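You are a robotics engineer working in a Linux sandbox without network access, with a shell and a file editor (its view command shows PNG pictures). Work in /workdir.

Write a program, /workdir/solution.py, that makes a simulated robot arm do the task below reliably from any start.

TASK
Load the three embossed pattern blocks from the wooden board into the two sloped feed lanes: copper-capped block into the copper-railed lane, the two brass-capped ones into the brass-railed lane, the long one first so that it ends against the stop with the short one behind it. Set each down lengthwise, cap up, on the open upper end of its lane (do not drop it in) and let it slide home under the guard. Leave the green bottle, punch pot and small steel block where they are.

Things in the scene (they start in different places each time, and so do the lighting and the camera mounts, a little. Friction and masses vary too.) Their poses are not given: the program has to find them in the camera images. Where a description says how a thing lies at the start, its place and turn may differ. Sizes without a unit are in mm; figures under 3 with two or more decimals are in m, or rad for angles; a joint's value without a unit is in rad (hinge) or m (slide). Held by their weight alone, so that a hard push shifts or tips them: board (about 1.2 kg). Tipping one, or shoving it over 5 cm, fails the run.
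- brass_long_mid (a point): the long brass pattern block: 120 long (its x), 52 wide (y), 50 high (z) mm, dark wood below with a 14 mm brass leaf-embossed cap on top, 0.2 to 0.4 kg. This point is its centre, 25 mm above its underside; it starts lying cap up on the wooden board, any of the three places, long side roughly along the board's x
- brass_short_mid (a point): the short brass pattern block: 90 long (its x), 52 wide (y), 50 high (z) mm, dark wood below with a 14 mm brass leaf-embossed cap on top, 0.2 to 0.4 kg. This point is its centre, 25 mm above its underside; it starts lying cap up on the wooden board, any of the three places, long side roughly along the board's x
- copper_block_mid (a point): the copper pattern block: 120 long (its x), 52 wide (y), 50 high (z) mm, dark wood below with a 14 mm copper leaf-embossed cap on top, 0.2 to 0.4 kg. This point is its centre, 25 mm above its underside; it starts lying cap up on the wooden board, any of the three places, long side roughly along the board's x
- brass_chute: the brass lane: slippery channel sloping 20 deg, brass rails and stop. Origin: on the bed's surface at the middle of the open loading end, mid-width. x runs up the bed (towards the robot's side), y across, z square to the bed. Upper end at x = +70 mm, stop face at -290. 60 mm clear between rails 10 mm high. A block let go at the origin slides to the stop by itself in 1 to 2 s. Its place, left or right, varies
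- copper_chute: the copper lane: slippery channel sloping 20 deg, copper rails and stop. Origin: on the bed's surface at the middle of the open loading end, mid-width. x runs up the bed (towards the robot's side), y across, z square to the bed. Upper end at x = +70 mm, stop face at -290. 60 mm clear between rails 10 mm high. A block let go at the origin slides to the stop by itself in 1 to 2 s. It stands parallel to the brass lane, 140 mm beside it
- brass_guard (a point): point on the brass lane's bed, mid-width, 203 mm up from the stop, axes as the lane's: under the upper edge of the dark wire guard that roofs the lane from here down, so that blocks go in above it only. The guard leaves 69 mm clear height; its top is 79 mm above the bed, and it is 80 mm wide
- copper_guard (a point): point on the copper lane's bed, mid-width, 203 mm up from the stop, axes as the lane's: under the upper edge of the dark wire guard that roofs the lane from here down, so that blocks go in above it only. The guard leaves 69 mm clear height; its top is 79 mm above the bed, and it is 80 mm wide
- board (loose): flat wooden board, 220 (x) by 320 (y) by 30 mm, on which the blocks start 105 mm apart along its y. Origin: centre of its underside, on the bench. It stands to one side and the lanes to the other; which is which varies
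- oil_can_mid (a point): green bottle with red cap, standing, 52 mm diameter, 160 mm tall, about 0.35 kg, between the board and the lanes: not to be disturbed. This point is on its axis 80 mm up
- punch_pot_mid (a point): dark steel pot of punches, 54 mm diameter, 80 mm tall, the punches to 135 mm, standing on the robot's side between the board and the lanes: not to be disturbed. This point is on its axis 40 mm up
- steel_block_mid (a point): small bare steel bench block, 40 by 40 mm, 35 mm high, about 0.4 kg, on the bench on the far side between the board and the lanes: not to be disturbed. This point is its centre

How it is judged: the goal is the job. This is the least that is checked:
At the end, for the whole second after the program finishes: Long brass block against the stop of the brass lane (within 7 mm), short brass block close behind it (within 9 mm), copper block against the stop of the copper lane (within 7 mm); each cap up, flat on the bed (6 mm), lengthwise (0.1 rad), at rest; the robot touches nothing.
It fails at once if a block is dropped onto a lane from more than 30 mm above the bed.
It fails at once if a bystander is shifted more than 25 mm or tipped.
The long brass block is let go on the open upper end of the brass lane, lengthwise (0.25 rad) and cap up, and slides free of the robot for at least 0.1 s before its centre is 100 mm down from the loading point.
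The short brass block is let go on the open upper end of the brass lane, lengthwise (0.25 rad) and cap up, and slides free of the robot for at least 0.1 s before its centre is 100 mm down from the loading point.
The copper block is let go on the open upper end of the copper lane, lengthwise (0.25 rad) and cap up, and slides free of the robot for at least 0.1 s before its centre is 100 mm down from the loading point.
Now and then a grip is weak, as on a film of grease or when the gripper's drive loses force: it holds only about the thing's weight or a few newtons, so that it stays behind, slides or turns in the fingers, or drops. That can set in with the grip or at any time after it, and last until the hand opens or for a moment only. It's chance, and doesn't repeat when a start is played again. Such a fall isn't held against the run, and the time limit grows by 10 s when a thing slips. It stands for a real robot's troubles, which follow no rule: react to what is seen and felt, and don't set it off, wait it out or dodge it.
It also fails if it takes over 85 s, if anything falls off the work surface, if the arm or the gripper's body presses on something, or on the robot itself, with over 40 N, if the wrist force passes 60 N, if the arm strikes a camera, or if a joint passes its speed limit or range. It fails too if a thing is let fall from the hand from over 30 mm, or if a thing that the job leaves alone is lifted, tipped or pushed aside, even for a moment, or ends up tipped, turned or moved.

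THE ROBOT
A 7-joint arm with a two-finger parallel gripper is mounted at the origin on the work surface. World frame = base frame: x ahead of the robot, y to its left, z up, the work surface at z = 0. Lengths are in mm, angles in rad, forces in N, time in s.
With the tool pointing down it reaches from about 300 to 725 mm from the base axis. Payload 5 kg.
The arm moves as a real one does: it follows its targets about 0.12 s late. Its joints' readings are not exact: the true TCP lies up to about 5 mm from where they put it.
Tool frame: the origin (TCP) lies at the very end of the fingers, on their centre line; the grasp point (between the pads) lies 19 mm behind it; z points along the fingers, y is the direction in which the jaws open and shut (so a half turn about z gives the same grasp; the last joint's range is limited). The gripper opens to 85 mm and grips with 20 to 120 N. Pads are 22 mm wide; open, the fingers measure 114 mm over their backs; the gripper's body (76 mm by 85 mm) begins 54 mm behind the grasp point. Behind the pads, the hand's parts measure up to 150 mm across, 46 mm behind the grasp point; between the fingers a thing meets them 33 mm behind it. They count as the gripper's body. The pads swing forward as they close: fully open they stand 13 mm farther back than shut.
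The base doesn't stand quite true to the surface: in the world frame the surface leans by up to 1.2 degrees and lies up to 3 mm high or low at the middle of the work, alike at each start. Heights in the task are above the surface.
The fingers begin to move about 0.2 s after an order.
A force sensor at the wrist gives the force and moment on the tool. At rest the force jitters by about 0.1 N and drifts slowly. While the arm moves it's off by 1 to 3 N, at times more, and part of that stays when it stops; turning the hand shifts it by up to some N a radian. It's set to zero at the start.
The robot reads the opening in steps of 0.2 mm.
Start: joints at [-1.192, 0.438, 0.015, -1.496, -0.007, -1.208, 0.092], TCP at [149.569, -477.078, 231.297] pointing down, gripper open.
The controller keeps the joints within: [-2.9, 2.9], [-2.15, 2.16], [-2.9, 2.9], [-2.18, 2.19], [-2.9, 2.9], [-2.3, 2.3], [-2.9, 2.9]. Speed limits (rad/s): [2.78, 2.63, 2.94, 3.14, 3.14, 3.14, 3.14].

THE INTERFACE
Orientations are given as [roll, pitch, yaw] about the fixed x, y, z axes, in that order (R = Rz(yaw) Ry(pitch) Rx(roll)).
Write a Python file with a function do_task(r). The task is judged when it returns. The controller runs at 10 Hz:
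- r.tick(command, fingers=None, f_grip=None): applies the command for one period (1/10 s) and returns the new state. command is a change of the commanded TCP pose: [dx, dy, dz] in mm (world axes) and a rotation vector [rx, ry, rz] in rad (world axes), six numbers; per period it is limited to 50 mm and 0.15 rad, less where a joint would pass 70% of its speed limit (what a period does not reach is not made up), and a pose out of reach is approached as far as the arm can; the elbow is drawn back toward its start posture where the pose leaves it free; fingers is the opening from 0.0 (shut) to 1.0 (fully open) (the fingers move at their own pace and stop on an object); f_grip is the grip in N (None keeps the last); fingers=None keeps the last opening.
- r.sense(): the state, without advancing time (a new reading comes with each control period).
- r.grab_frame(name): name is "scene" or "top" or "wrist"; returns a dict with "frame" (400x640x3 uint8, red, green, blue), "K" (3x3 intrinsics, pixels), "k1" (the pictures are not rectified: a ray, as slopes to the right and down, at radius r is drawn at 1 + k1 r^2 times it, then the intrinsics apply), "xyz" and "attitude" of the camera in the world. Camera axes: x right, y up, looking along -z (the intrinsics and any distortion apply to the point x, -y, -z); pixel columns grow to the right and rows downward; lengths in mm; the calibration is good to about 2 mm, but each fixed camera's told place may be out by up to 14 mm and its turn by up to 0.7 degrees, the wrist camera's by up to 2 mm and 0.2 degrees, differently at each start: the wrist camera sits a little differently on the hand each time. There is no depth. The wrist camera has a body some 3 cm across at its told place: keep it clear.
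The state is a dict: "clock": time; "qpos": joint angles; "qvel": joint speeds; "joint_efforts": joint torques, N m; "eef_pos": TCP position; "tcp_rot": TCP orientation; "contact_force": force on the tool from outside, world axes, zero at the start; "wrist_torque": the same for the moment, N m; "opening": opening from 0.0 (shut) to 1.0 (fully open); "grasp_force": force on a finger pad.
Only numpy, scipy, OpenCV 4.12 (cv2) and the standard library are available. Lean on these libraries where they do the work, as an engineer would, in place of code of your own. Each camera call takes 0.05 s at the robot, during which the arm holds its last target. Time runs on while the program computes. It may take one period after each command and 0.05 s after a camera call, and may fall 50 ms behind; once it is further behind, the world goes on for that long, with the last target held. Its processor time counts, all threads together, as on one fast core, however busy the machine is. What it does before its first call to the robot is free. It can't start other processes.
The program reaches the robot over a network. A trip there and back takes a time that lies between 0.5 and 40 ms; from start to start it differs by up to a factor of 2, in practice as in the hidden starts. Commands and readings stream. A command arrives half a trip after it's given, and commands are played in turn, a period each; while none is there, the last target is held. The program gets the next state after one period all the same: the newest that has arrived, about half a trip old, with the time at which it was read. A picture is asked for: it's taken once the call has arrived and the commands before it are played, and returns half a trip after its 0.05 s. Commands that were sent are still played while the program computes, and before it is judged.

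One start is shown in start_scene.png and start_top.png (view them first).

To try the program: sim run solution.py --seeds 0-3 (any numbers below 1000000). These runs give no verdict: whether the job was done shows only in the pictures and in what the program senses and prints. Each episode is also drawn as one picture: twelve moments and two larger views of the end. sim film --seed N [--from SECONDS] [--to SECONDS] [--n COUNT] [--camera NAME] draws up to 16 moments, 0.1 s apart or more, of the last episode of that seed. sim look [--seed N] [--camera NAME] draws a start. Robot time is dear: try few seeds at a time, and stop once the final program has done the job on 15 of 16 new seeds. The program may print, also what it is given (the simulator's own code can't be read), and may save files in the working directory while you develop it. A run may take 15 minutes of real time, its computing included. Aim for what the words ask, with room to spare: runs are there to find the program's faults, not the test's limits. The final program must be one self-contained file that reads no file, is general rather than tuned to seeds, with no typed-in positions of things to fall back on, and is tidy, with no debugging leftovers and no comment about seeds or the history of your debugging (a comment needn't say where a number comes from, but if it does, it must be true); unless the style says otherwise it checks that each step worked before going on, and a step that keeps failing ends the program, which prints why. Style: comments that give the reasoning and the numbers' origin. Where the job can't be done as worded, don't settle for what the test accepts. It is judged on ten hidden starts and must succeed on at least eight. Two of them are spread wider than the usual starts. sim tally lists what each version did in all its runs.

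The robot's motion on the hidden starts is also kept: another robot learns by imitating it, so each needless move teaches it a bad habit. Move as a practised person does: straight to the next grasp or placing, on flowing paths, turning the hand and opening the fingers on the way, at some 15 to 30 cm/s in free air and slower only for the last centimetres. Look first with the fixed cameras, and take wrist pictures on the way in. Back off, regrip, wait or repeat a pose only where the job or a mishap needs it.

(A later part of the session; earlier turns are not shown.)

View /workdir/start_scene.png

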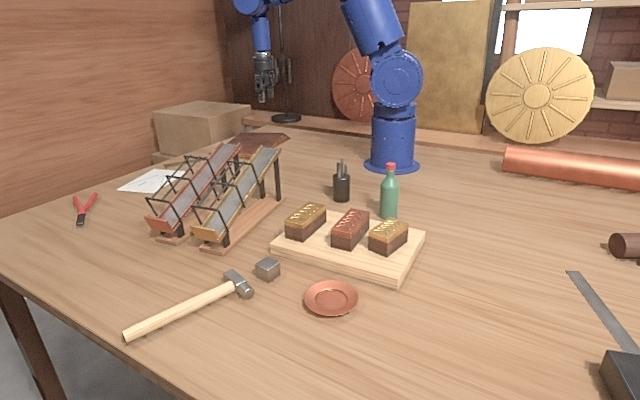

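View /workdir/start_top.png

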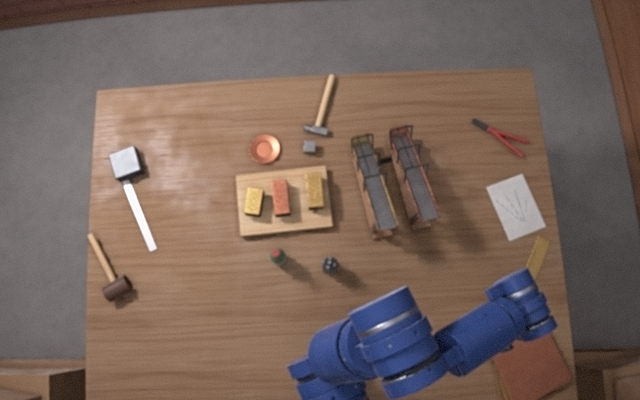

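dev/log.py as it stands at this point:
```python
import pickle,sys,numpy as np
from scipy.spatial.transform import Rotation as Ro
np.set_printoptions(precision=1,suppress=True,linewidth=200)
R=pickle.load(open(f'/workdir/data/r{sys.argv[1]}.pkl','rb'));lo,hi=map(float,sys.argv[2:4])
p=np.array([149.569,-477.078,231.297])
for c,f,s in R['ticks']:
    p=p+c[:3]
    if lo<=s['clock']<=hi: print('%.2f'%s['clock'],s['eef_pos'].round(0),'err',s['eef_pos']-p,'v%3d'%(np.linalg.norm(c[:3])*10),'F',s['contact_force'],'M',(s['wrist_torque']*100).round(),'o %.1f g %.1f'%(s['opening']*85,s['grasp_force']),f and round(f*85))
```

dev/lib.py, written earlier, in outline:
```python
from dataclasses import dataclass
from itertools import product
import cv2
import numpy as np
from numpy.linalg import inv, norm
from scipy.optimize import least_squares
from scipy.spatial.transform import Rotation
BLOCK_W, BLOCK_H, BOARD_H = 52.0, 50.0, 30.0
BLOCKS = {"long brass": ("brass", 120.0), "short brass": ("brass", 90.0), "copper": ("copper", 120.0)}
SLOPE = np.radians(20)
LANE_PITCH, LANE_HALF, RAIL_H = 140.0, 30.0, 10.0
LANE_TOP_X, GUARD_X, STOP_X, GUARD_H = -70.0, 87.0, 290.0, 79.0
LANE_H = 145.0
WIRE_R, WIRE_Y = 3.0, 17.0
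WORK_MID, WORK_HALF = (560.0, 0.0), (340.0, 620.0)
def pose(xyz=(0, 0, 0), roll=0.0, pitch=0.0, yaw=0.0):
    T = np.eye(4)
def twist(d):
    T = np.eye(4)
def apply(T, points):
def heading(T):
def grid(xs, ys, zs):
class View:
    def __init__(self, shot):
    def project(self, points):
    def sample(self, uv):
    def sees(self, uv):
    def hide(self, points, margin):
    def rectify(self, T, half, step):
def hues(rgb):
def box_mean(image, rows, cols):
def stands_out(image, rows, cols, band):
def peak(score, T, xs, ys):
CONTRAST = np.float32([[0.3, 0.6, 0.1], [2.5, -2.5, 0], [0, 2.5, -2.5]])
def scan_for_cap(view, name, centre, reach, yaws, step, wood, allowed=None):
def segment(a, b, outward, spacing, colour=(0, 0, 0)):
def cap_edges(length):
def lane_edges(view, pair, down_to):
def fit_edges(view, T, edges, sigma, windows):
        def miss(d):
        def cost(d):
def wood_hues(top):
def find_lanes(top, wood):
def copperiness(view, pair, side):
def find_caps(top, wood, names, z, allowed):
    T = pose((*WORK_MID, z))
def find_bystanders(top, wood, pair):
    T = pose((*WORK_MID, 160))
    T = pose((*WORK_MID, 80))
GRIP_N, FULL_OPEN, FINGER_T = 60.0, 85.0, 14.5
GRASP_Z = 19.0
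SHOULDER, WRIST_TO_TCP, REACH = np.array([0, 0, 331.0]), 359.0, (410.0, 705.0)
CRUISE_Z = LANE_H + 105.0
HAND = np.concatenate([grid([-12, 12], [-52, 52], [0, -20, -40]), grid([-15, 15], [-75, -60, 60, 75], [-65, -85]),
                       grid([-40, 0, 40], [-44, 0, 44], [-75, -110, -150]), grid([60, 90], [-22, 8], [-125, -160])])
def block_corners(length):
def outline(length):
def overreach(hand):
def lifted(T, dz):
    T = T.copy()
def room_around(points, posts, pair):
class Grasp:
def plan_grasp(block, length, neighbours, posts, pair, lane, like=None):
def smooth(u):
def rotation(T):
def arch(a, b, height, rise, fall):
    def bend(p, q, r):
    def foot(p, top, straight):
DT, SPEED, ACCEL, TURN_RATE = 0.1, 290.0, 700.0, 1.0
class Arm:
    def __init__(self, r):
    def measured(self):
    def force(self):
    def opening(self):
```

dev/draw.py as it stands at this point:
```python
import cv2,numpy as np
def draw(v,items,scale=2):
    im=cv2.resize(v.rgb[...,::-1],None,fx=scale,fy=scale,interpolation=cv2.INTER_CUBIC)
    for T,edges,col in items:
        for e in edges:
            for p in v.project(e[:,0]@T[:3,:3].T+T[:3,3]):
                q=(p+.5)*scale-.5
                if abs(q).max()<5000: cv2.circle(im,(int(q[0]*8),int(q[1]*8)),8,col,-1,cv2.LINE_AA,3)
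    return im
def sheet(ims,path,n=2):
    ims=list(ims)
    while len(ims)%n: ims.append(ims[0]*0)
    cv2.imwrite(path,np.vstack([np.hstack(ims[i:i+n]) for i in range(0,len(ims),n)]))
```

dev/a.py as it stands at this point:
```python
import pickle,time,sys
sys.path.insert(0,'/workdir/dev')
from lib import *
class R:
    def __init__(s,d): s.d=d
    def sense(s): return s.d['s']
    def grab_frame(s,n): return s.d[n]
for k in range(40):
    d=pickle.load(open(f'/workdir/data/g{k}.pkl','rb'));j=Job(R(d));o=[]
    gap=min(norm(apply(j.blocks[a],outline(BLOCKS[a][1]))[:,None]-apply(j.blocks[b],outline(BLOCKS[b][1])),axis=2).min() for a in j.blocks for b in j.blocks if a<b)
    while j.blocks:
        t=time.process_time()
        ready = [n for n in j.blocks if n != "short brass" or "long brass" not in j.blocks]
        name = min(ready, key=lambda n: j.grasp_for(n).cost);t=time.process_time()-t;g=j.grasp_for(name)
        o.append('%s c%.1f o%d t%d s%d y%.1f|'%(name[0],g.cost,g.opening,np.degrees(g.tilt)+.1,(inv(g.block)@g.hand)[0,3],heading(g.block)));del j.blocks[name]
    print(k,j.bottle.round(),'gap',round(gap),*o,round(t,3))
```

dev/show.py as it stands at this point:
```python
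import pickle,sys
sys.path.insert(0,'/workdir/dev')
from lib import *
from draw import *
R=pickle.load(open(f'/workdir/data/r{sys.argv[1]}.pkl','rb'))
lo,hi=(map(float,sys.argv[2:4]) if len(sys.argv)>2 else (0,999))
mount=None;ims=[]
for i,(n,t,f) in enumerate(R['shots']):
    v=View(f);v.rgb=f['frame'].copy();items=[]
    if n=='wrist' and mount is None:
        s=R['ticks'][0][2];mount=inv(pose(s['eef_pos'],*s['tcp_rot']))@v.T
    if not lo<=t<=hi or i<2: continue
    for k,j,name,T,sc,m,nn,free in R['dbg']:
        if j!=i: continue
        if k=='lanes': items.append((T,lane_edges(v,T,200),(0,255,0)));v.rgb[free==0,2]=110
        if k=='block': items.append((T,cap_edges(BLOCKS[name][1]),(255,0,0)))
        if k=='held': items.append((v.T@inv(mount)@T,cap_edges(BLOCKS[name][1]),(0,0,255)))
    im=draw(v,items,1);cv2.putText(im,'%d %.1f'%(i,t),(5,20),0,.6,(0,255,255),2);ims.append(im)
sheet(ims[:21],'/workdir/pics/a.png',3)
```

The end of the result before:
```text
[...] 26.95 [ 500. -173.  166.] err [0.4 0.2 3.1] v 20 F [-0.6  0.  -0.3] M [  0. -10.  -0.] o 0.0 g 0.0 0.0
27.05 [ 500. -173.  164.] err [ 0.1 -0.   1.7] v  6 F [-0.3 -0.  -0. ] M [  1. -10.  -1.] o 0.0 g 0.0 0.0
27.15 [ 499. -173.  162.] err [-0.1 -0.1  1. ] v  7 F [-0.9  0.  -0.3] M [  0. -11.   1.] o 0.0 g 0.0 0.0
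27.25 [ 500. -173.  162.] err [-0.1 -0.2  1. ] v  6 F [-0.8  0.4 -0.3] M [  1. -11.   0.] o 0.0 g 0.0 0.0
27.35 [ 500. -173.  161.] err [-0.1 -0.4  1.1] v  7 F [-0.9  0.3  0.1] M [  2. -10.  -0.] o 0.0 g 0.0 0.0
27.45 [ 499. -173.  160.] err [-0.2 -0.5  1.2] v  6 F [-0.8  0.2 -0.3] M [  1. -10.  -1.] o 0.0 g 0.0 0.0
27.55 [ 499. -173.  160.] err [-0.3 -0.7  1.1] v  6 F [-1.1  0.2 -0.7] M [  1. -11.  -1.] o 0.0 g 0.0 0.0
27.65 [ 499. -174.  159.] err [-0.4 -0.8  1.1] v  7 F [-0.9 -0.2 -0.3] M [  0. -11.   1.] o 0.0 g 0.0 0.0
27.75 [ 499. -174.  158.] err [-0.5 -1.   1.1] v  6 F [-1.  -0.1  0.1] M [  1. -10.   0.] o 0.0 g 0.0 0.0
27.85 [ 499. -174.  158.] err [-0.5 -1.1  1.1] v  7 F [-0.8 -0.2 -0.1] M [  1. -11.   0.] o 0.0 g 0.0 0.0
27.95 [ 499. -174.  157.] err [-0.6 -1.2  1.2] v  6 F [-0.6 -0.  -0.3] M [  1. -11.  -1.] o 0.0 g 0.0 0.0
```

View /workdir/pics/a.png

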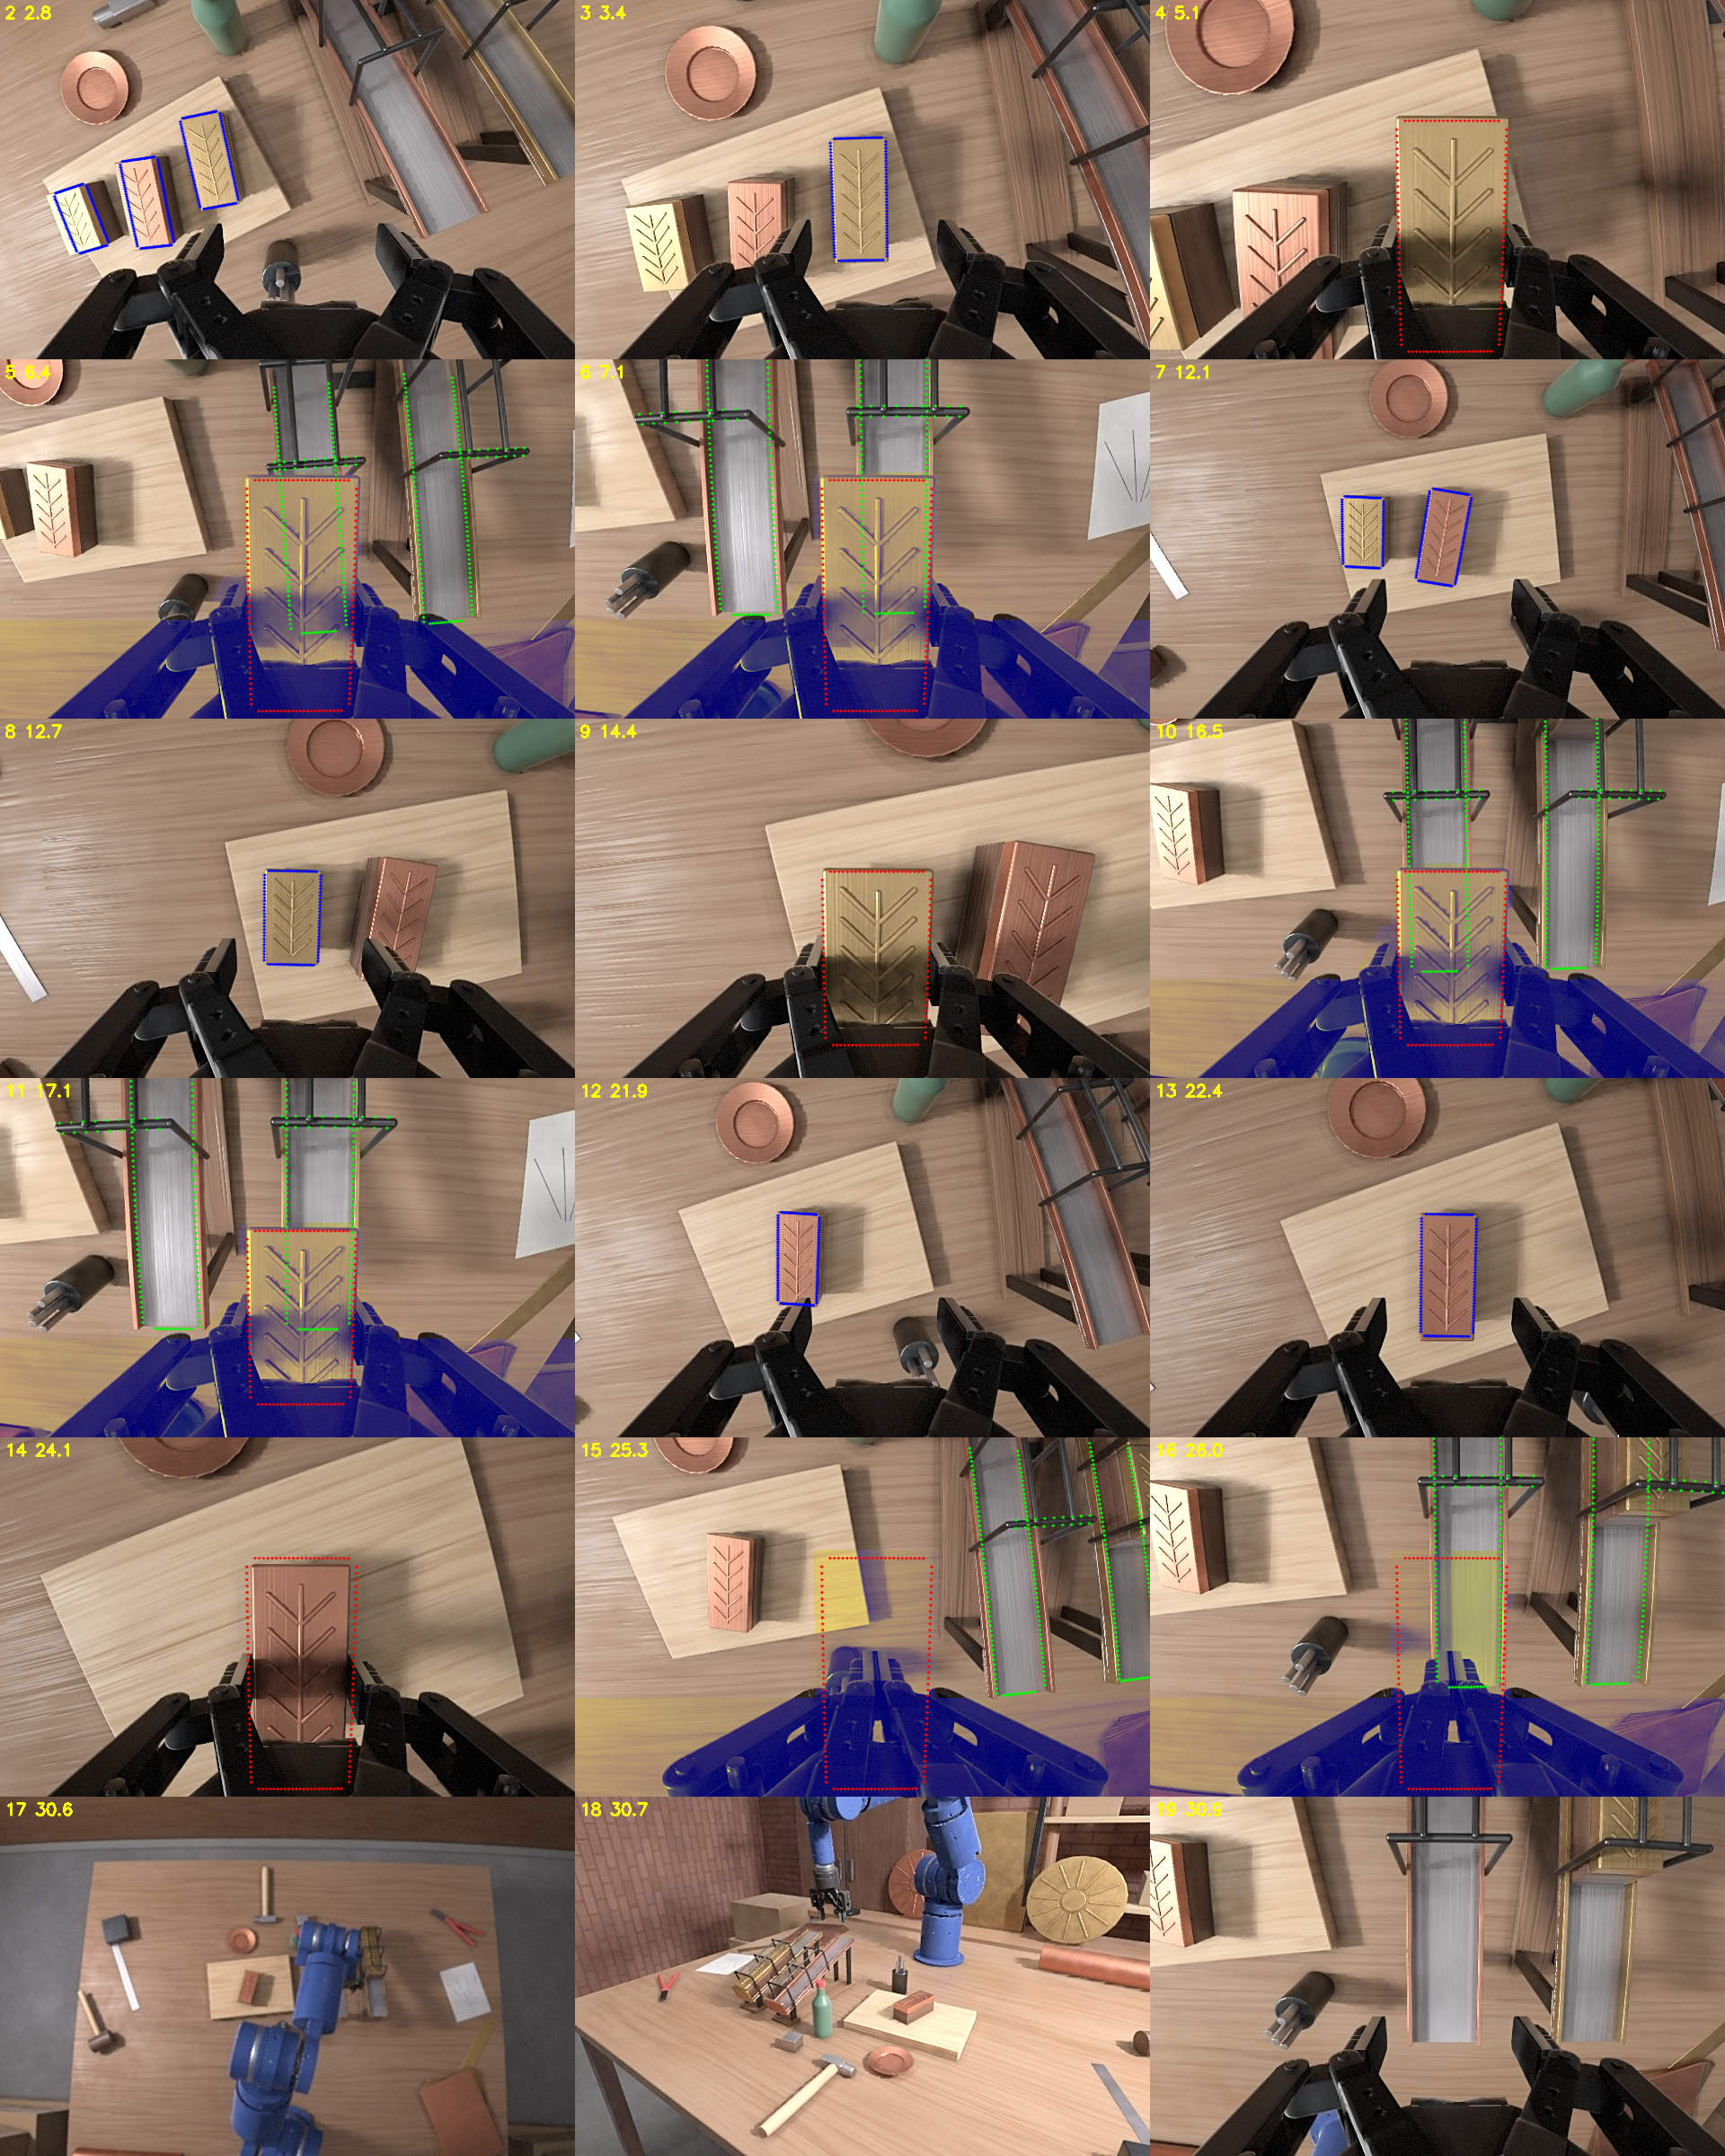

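```bash
cd /workdir; sed -i 's/v.rgb\[free==0,2\]=110/v.rgb[free==0]\/\/=2/' dev/show.py; python3 dev/show.py 0; for r in 0 1; do python3 dev/log.py $r 0 99 | awk '{print}' | grep -B1 -A3 -E 'o 6[0-9]\.[0-9] g 0.0 0.0' | cut -c1-140; done; cat > dev/a.py <<'E'
import pickle,sys
sys.path.insert(0,'/workdir/dev')
from lib import *
from draw import *
ims=[]
for r,i in [(1,3),(1,4),(1,13),(0,3),(0,4),(0,8)]:
    R=pickle.load(open(f'/workdir/data/r{r}.pkl','rb'));f=R['shots'][i][2];v=View(f);v.rgb=f['frame']
    it=[(T,[e[::3] for e in cap_edges(BLOCKS[name][1])],(255,0,0)) for k,j,name,T,*_ in R['dbg'] if j==i and k=='block']
    ims.append(draw(v,it,4)[440:1300,1020:1660])
sheet(ims,'/workdir/pics/b.png',3)
E
python3 dev/a.py
```

View /workdir/pics/a.png

View /workdir/pics/b.png

```text
3.77 [ 495. -122.   41.] err [-1.8  0.6 -0.5] v  0 F [ 1.9 -0.3 -0.1] M [-2.  6.  3.] o 72.1 g 0.0 0.0
3.87 [ 494. -122.   40.] err [-3.   0.9 -0.9] v  0 F [ 1.4 -0.5 -0.2] M [-1.  9.  3.] o 62.8 g 0.0 0.0
3.97 [ 495. -122.   41.] err [-1.9  0.4 -0.1] v  0 F [ 4.6 -1.5 -0. ] M [-1. -9.  1.] o 51.1 g 62.8 0.0
4.07 [ 496. -122.   42.] err [-0.6  0.1 -4.5] v 47 F [ 1.1 -0.4 -4.2] M [-1. 22.  2.] o 51.1 g 62.8 0.0
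4.17 [ 497. -122.   43.] err [  0.3   0.2 -14.6] v111 F [ 2.7 -1.9 -3.2] M [-2.  5.  1.] o 51.1 g 63.5 0.0
--
12.57 [ 486. -253.   39.] err [-0.1 -0.3  0.4] v  0 F [ 1.7 -0.6  0.1] M [-5. 17.  2.] o 71.9 g 0.0 0.0
12.67 [ 487. -253.   39.] err [ 0.1 -0.4  0.4] v  0 F [ 1.9 -0.4  0.2] M [-5. 18.  0.] o 62.8 g 0.0 0.0
12.77 [ 487. -254.   39.] err [ 0.3 -0.4  0.5] v  0 F [-3.8 -4.4 33.8] M [  7. -68. -10.] o 51.1 g 65.2 0.0
12.87 [ 487. -254.   39.] err [ 0.3 -0.4 -4.5] v 50 F [-4.6 -0.3 29.9] M [ 84. -27.  21.] o 51.1 g 65.0 0.0
12.97 [ 487. -253.   39.] err [  0.3  -0.3 -16. ] v117 F [ 2.2 -0.9 -2.8] M [-13.  30.  -0.] o 51.1 g 62.8 0.0
--
22.07 [480. -35.  41.] err [ 0.1 -0.1  0.4] v  0 F [ 1.9 -0.5  0.2] M [-2. 12.  1.] o 71.9 g 0.0 0.0
22.17 [480. -35.  41.] err [0.2 0.2 0.3] v  0 F [ 2.  -0.4  0. ] M [-3. 12.  2.] o 62.8 g 0.0 0.0
22.27 [480. -35.  41.] err [0.4 0.3 0.4] v  0 F [-3.4 -4.3 42.4] M [ 16. -71.  -4.] o 51.1 g 61.0 0.0
22.37 [480. -35.  41.] err [ 0.4  0.4 -4.4] v 48 F [-6.1 -9.1 44.5] M [-78. -25. -35.] o 51.1 g 61.2 0.0
22.47 [480. -35.  41.] err [  0.1   0.4 -15.5] v112 F [ 6.2 -0.5  2.3] M [  5. -44.  -2.] o 51.1 g 62.0 0.0
4.50 [572.  52.  44.] err [-1.8 -0.2 -0.6] v  0 F [-1.   0.3 -0.4] M [ 4. 13. -0.] o 72.1 g 0.0 0.0
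4.60 [571.  52.  43.] err [-3.1 -0.5 -1.1] v  0 F [-0.9 -0.1 -0.2] M [ 3. 15. -1.] o 62.8 g 0.0 0.0
4.70 [572.  52.  44.] err [-1.6 -0.3 -0.2] v  0 F [1.9 1.2 0.1] M [14. -2.  4.] o 51.1 g 63.5 0.0
4.80 [573.  52.  44.] err [-0.7 -0.1 -4.6] v 49 F [-1.1  0.2 -3.8] M [ 6. 25.  0.] o 51.1 g 63.5 0.0
4.90 [574.  53.  46.] err [  0.4   0.8 -15. ] v114 F [ 0.5  1.  -2.9] M [12.  5.  2.] o 51.1 g 63.5 0.0
--
13.81 [565. 259.  47.] err [ 0.6 -0.5  0.5] v  0 F [-1.2 -0.3 -0.1] M [ 1. 14. -0.] o 71.9 g 0.0 0.0
13.91 [565. 259.  47.] err [ 0.4 -0.6  0.5] v  0 F [-0.6  0.1 -0.3] M [ 2. 14.  0.] o 62.8 g 0.0 0.0
14.01 [565. 259.  47.] err [ 0.4 -0.4  0.8] v  0 F [-1.5  1.1 31.8] M [ 85. -82.   8.] o 51.1 g 65.9 0.0
14.11 [565. 259.  47.] err [ 0.3 -0.5 -4.1] v 50 F [ 2.1  2.6 14.8] M [ 85. -81.   3.] o 51.1 g 63.8 0.0
14.21 [565. 259.  47.] err [  0.1  -0.6 -15.7] v115 F [ 2.8 -0.2 11.3] M [ 26. -82.  -8.] o 51.1 g 63.3 0.0
--
23.51 [553. 159.  38.] err [0.2 0.3 0.4] v  0 F [-0.7  0.  -0.5] M [ 4. 13. -1.] o 71.9 g 0.0 0.0
23.61 [553. 159.  38.] err [0.  0.2 0.4] v  0 F [-0.5  0.1 -0.2] M [ 4. 13. -0.] o 62.8 g 0.0 0.0
23.71 [553. 158.  38.] err [ 0.2 -0.1  0.8] v  0 F [-2.5  2.5 35.9] M [123. -86.  13.] o 51.3 g 64.2 0.0
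23.81 [553. 158.  38.] err [ 0.1 -0.1 -4.1] v 49 F [ 2.3  2.1 12.2] M [ 69. -71.   2.] o 51.3 g 61.5 0.0
23.91 [553. 158.  38.] err [ -0.4  -0.2 -15.8] v115 F [ 2.4  1.1 -0.3] M [ 15. -23.   1.] o 51.1 g 63.1 0.0
```

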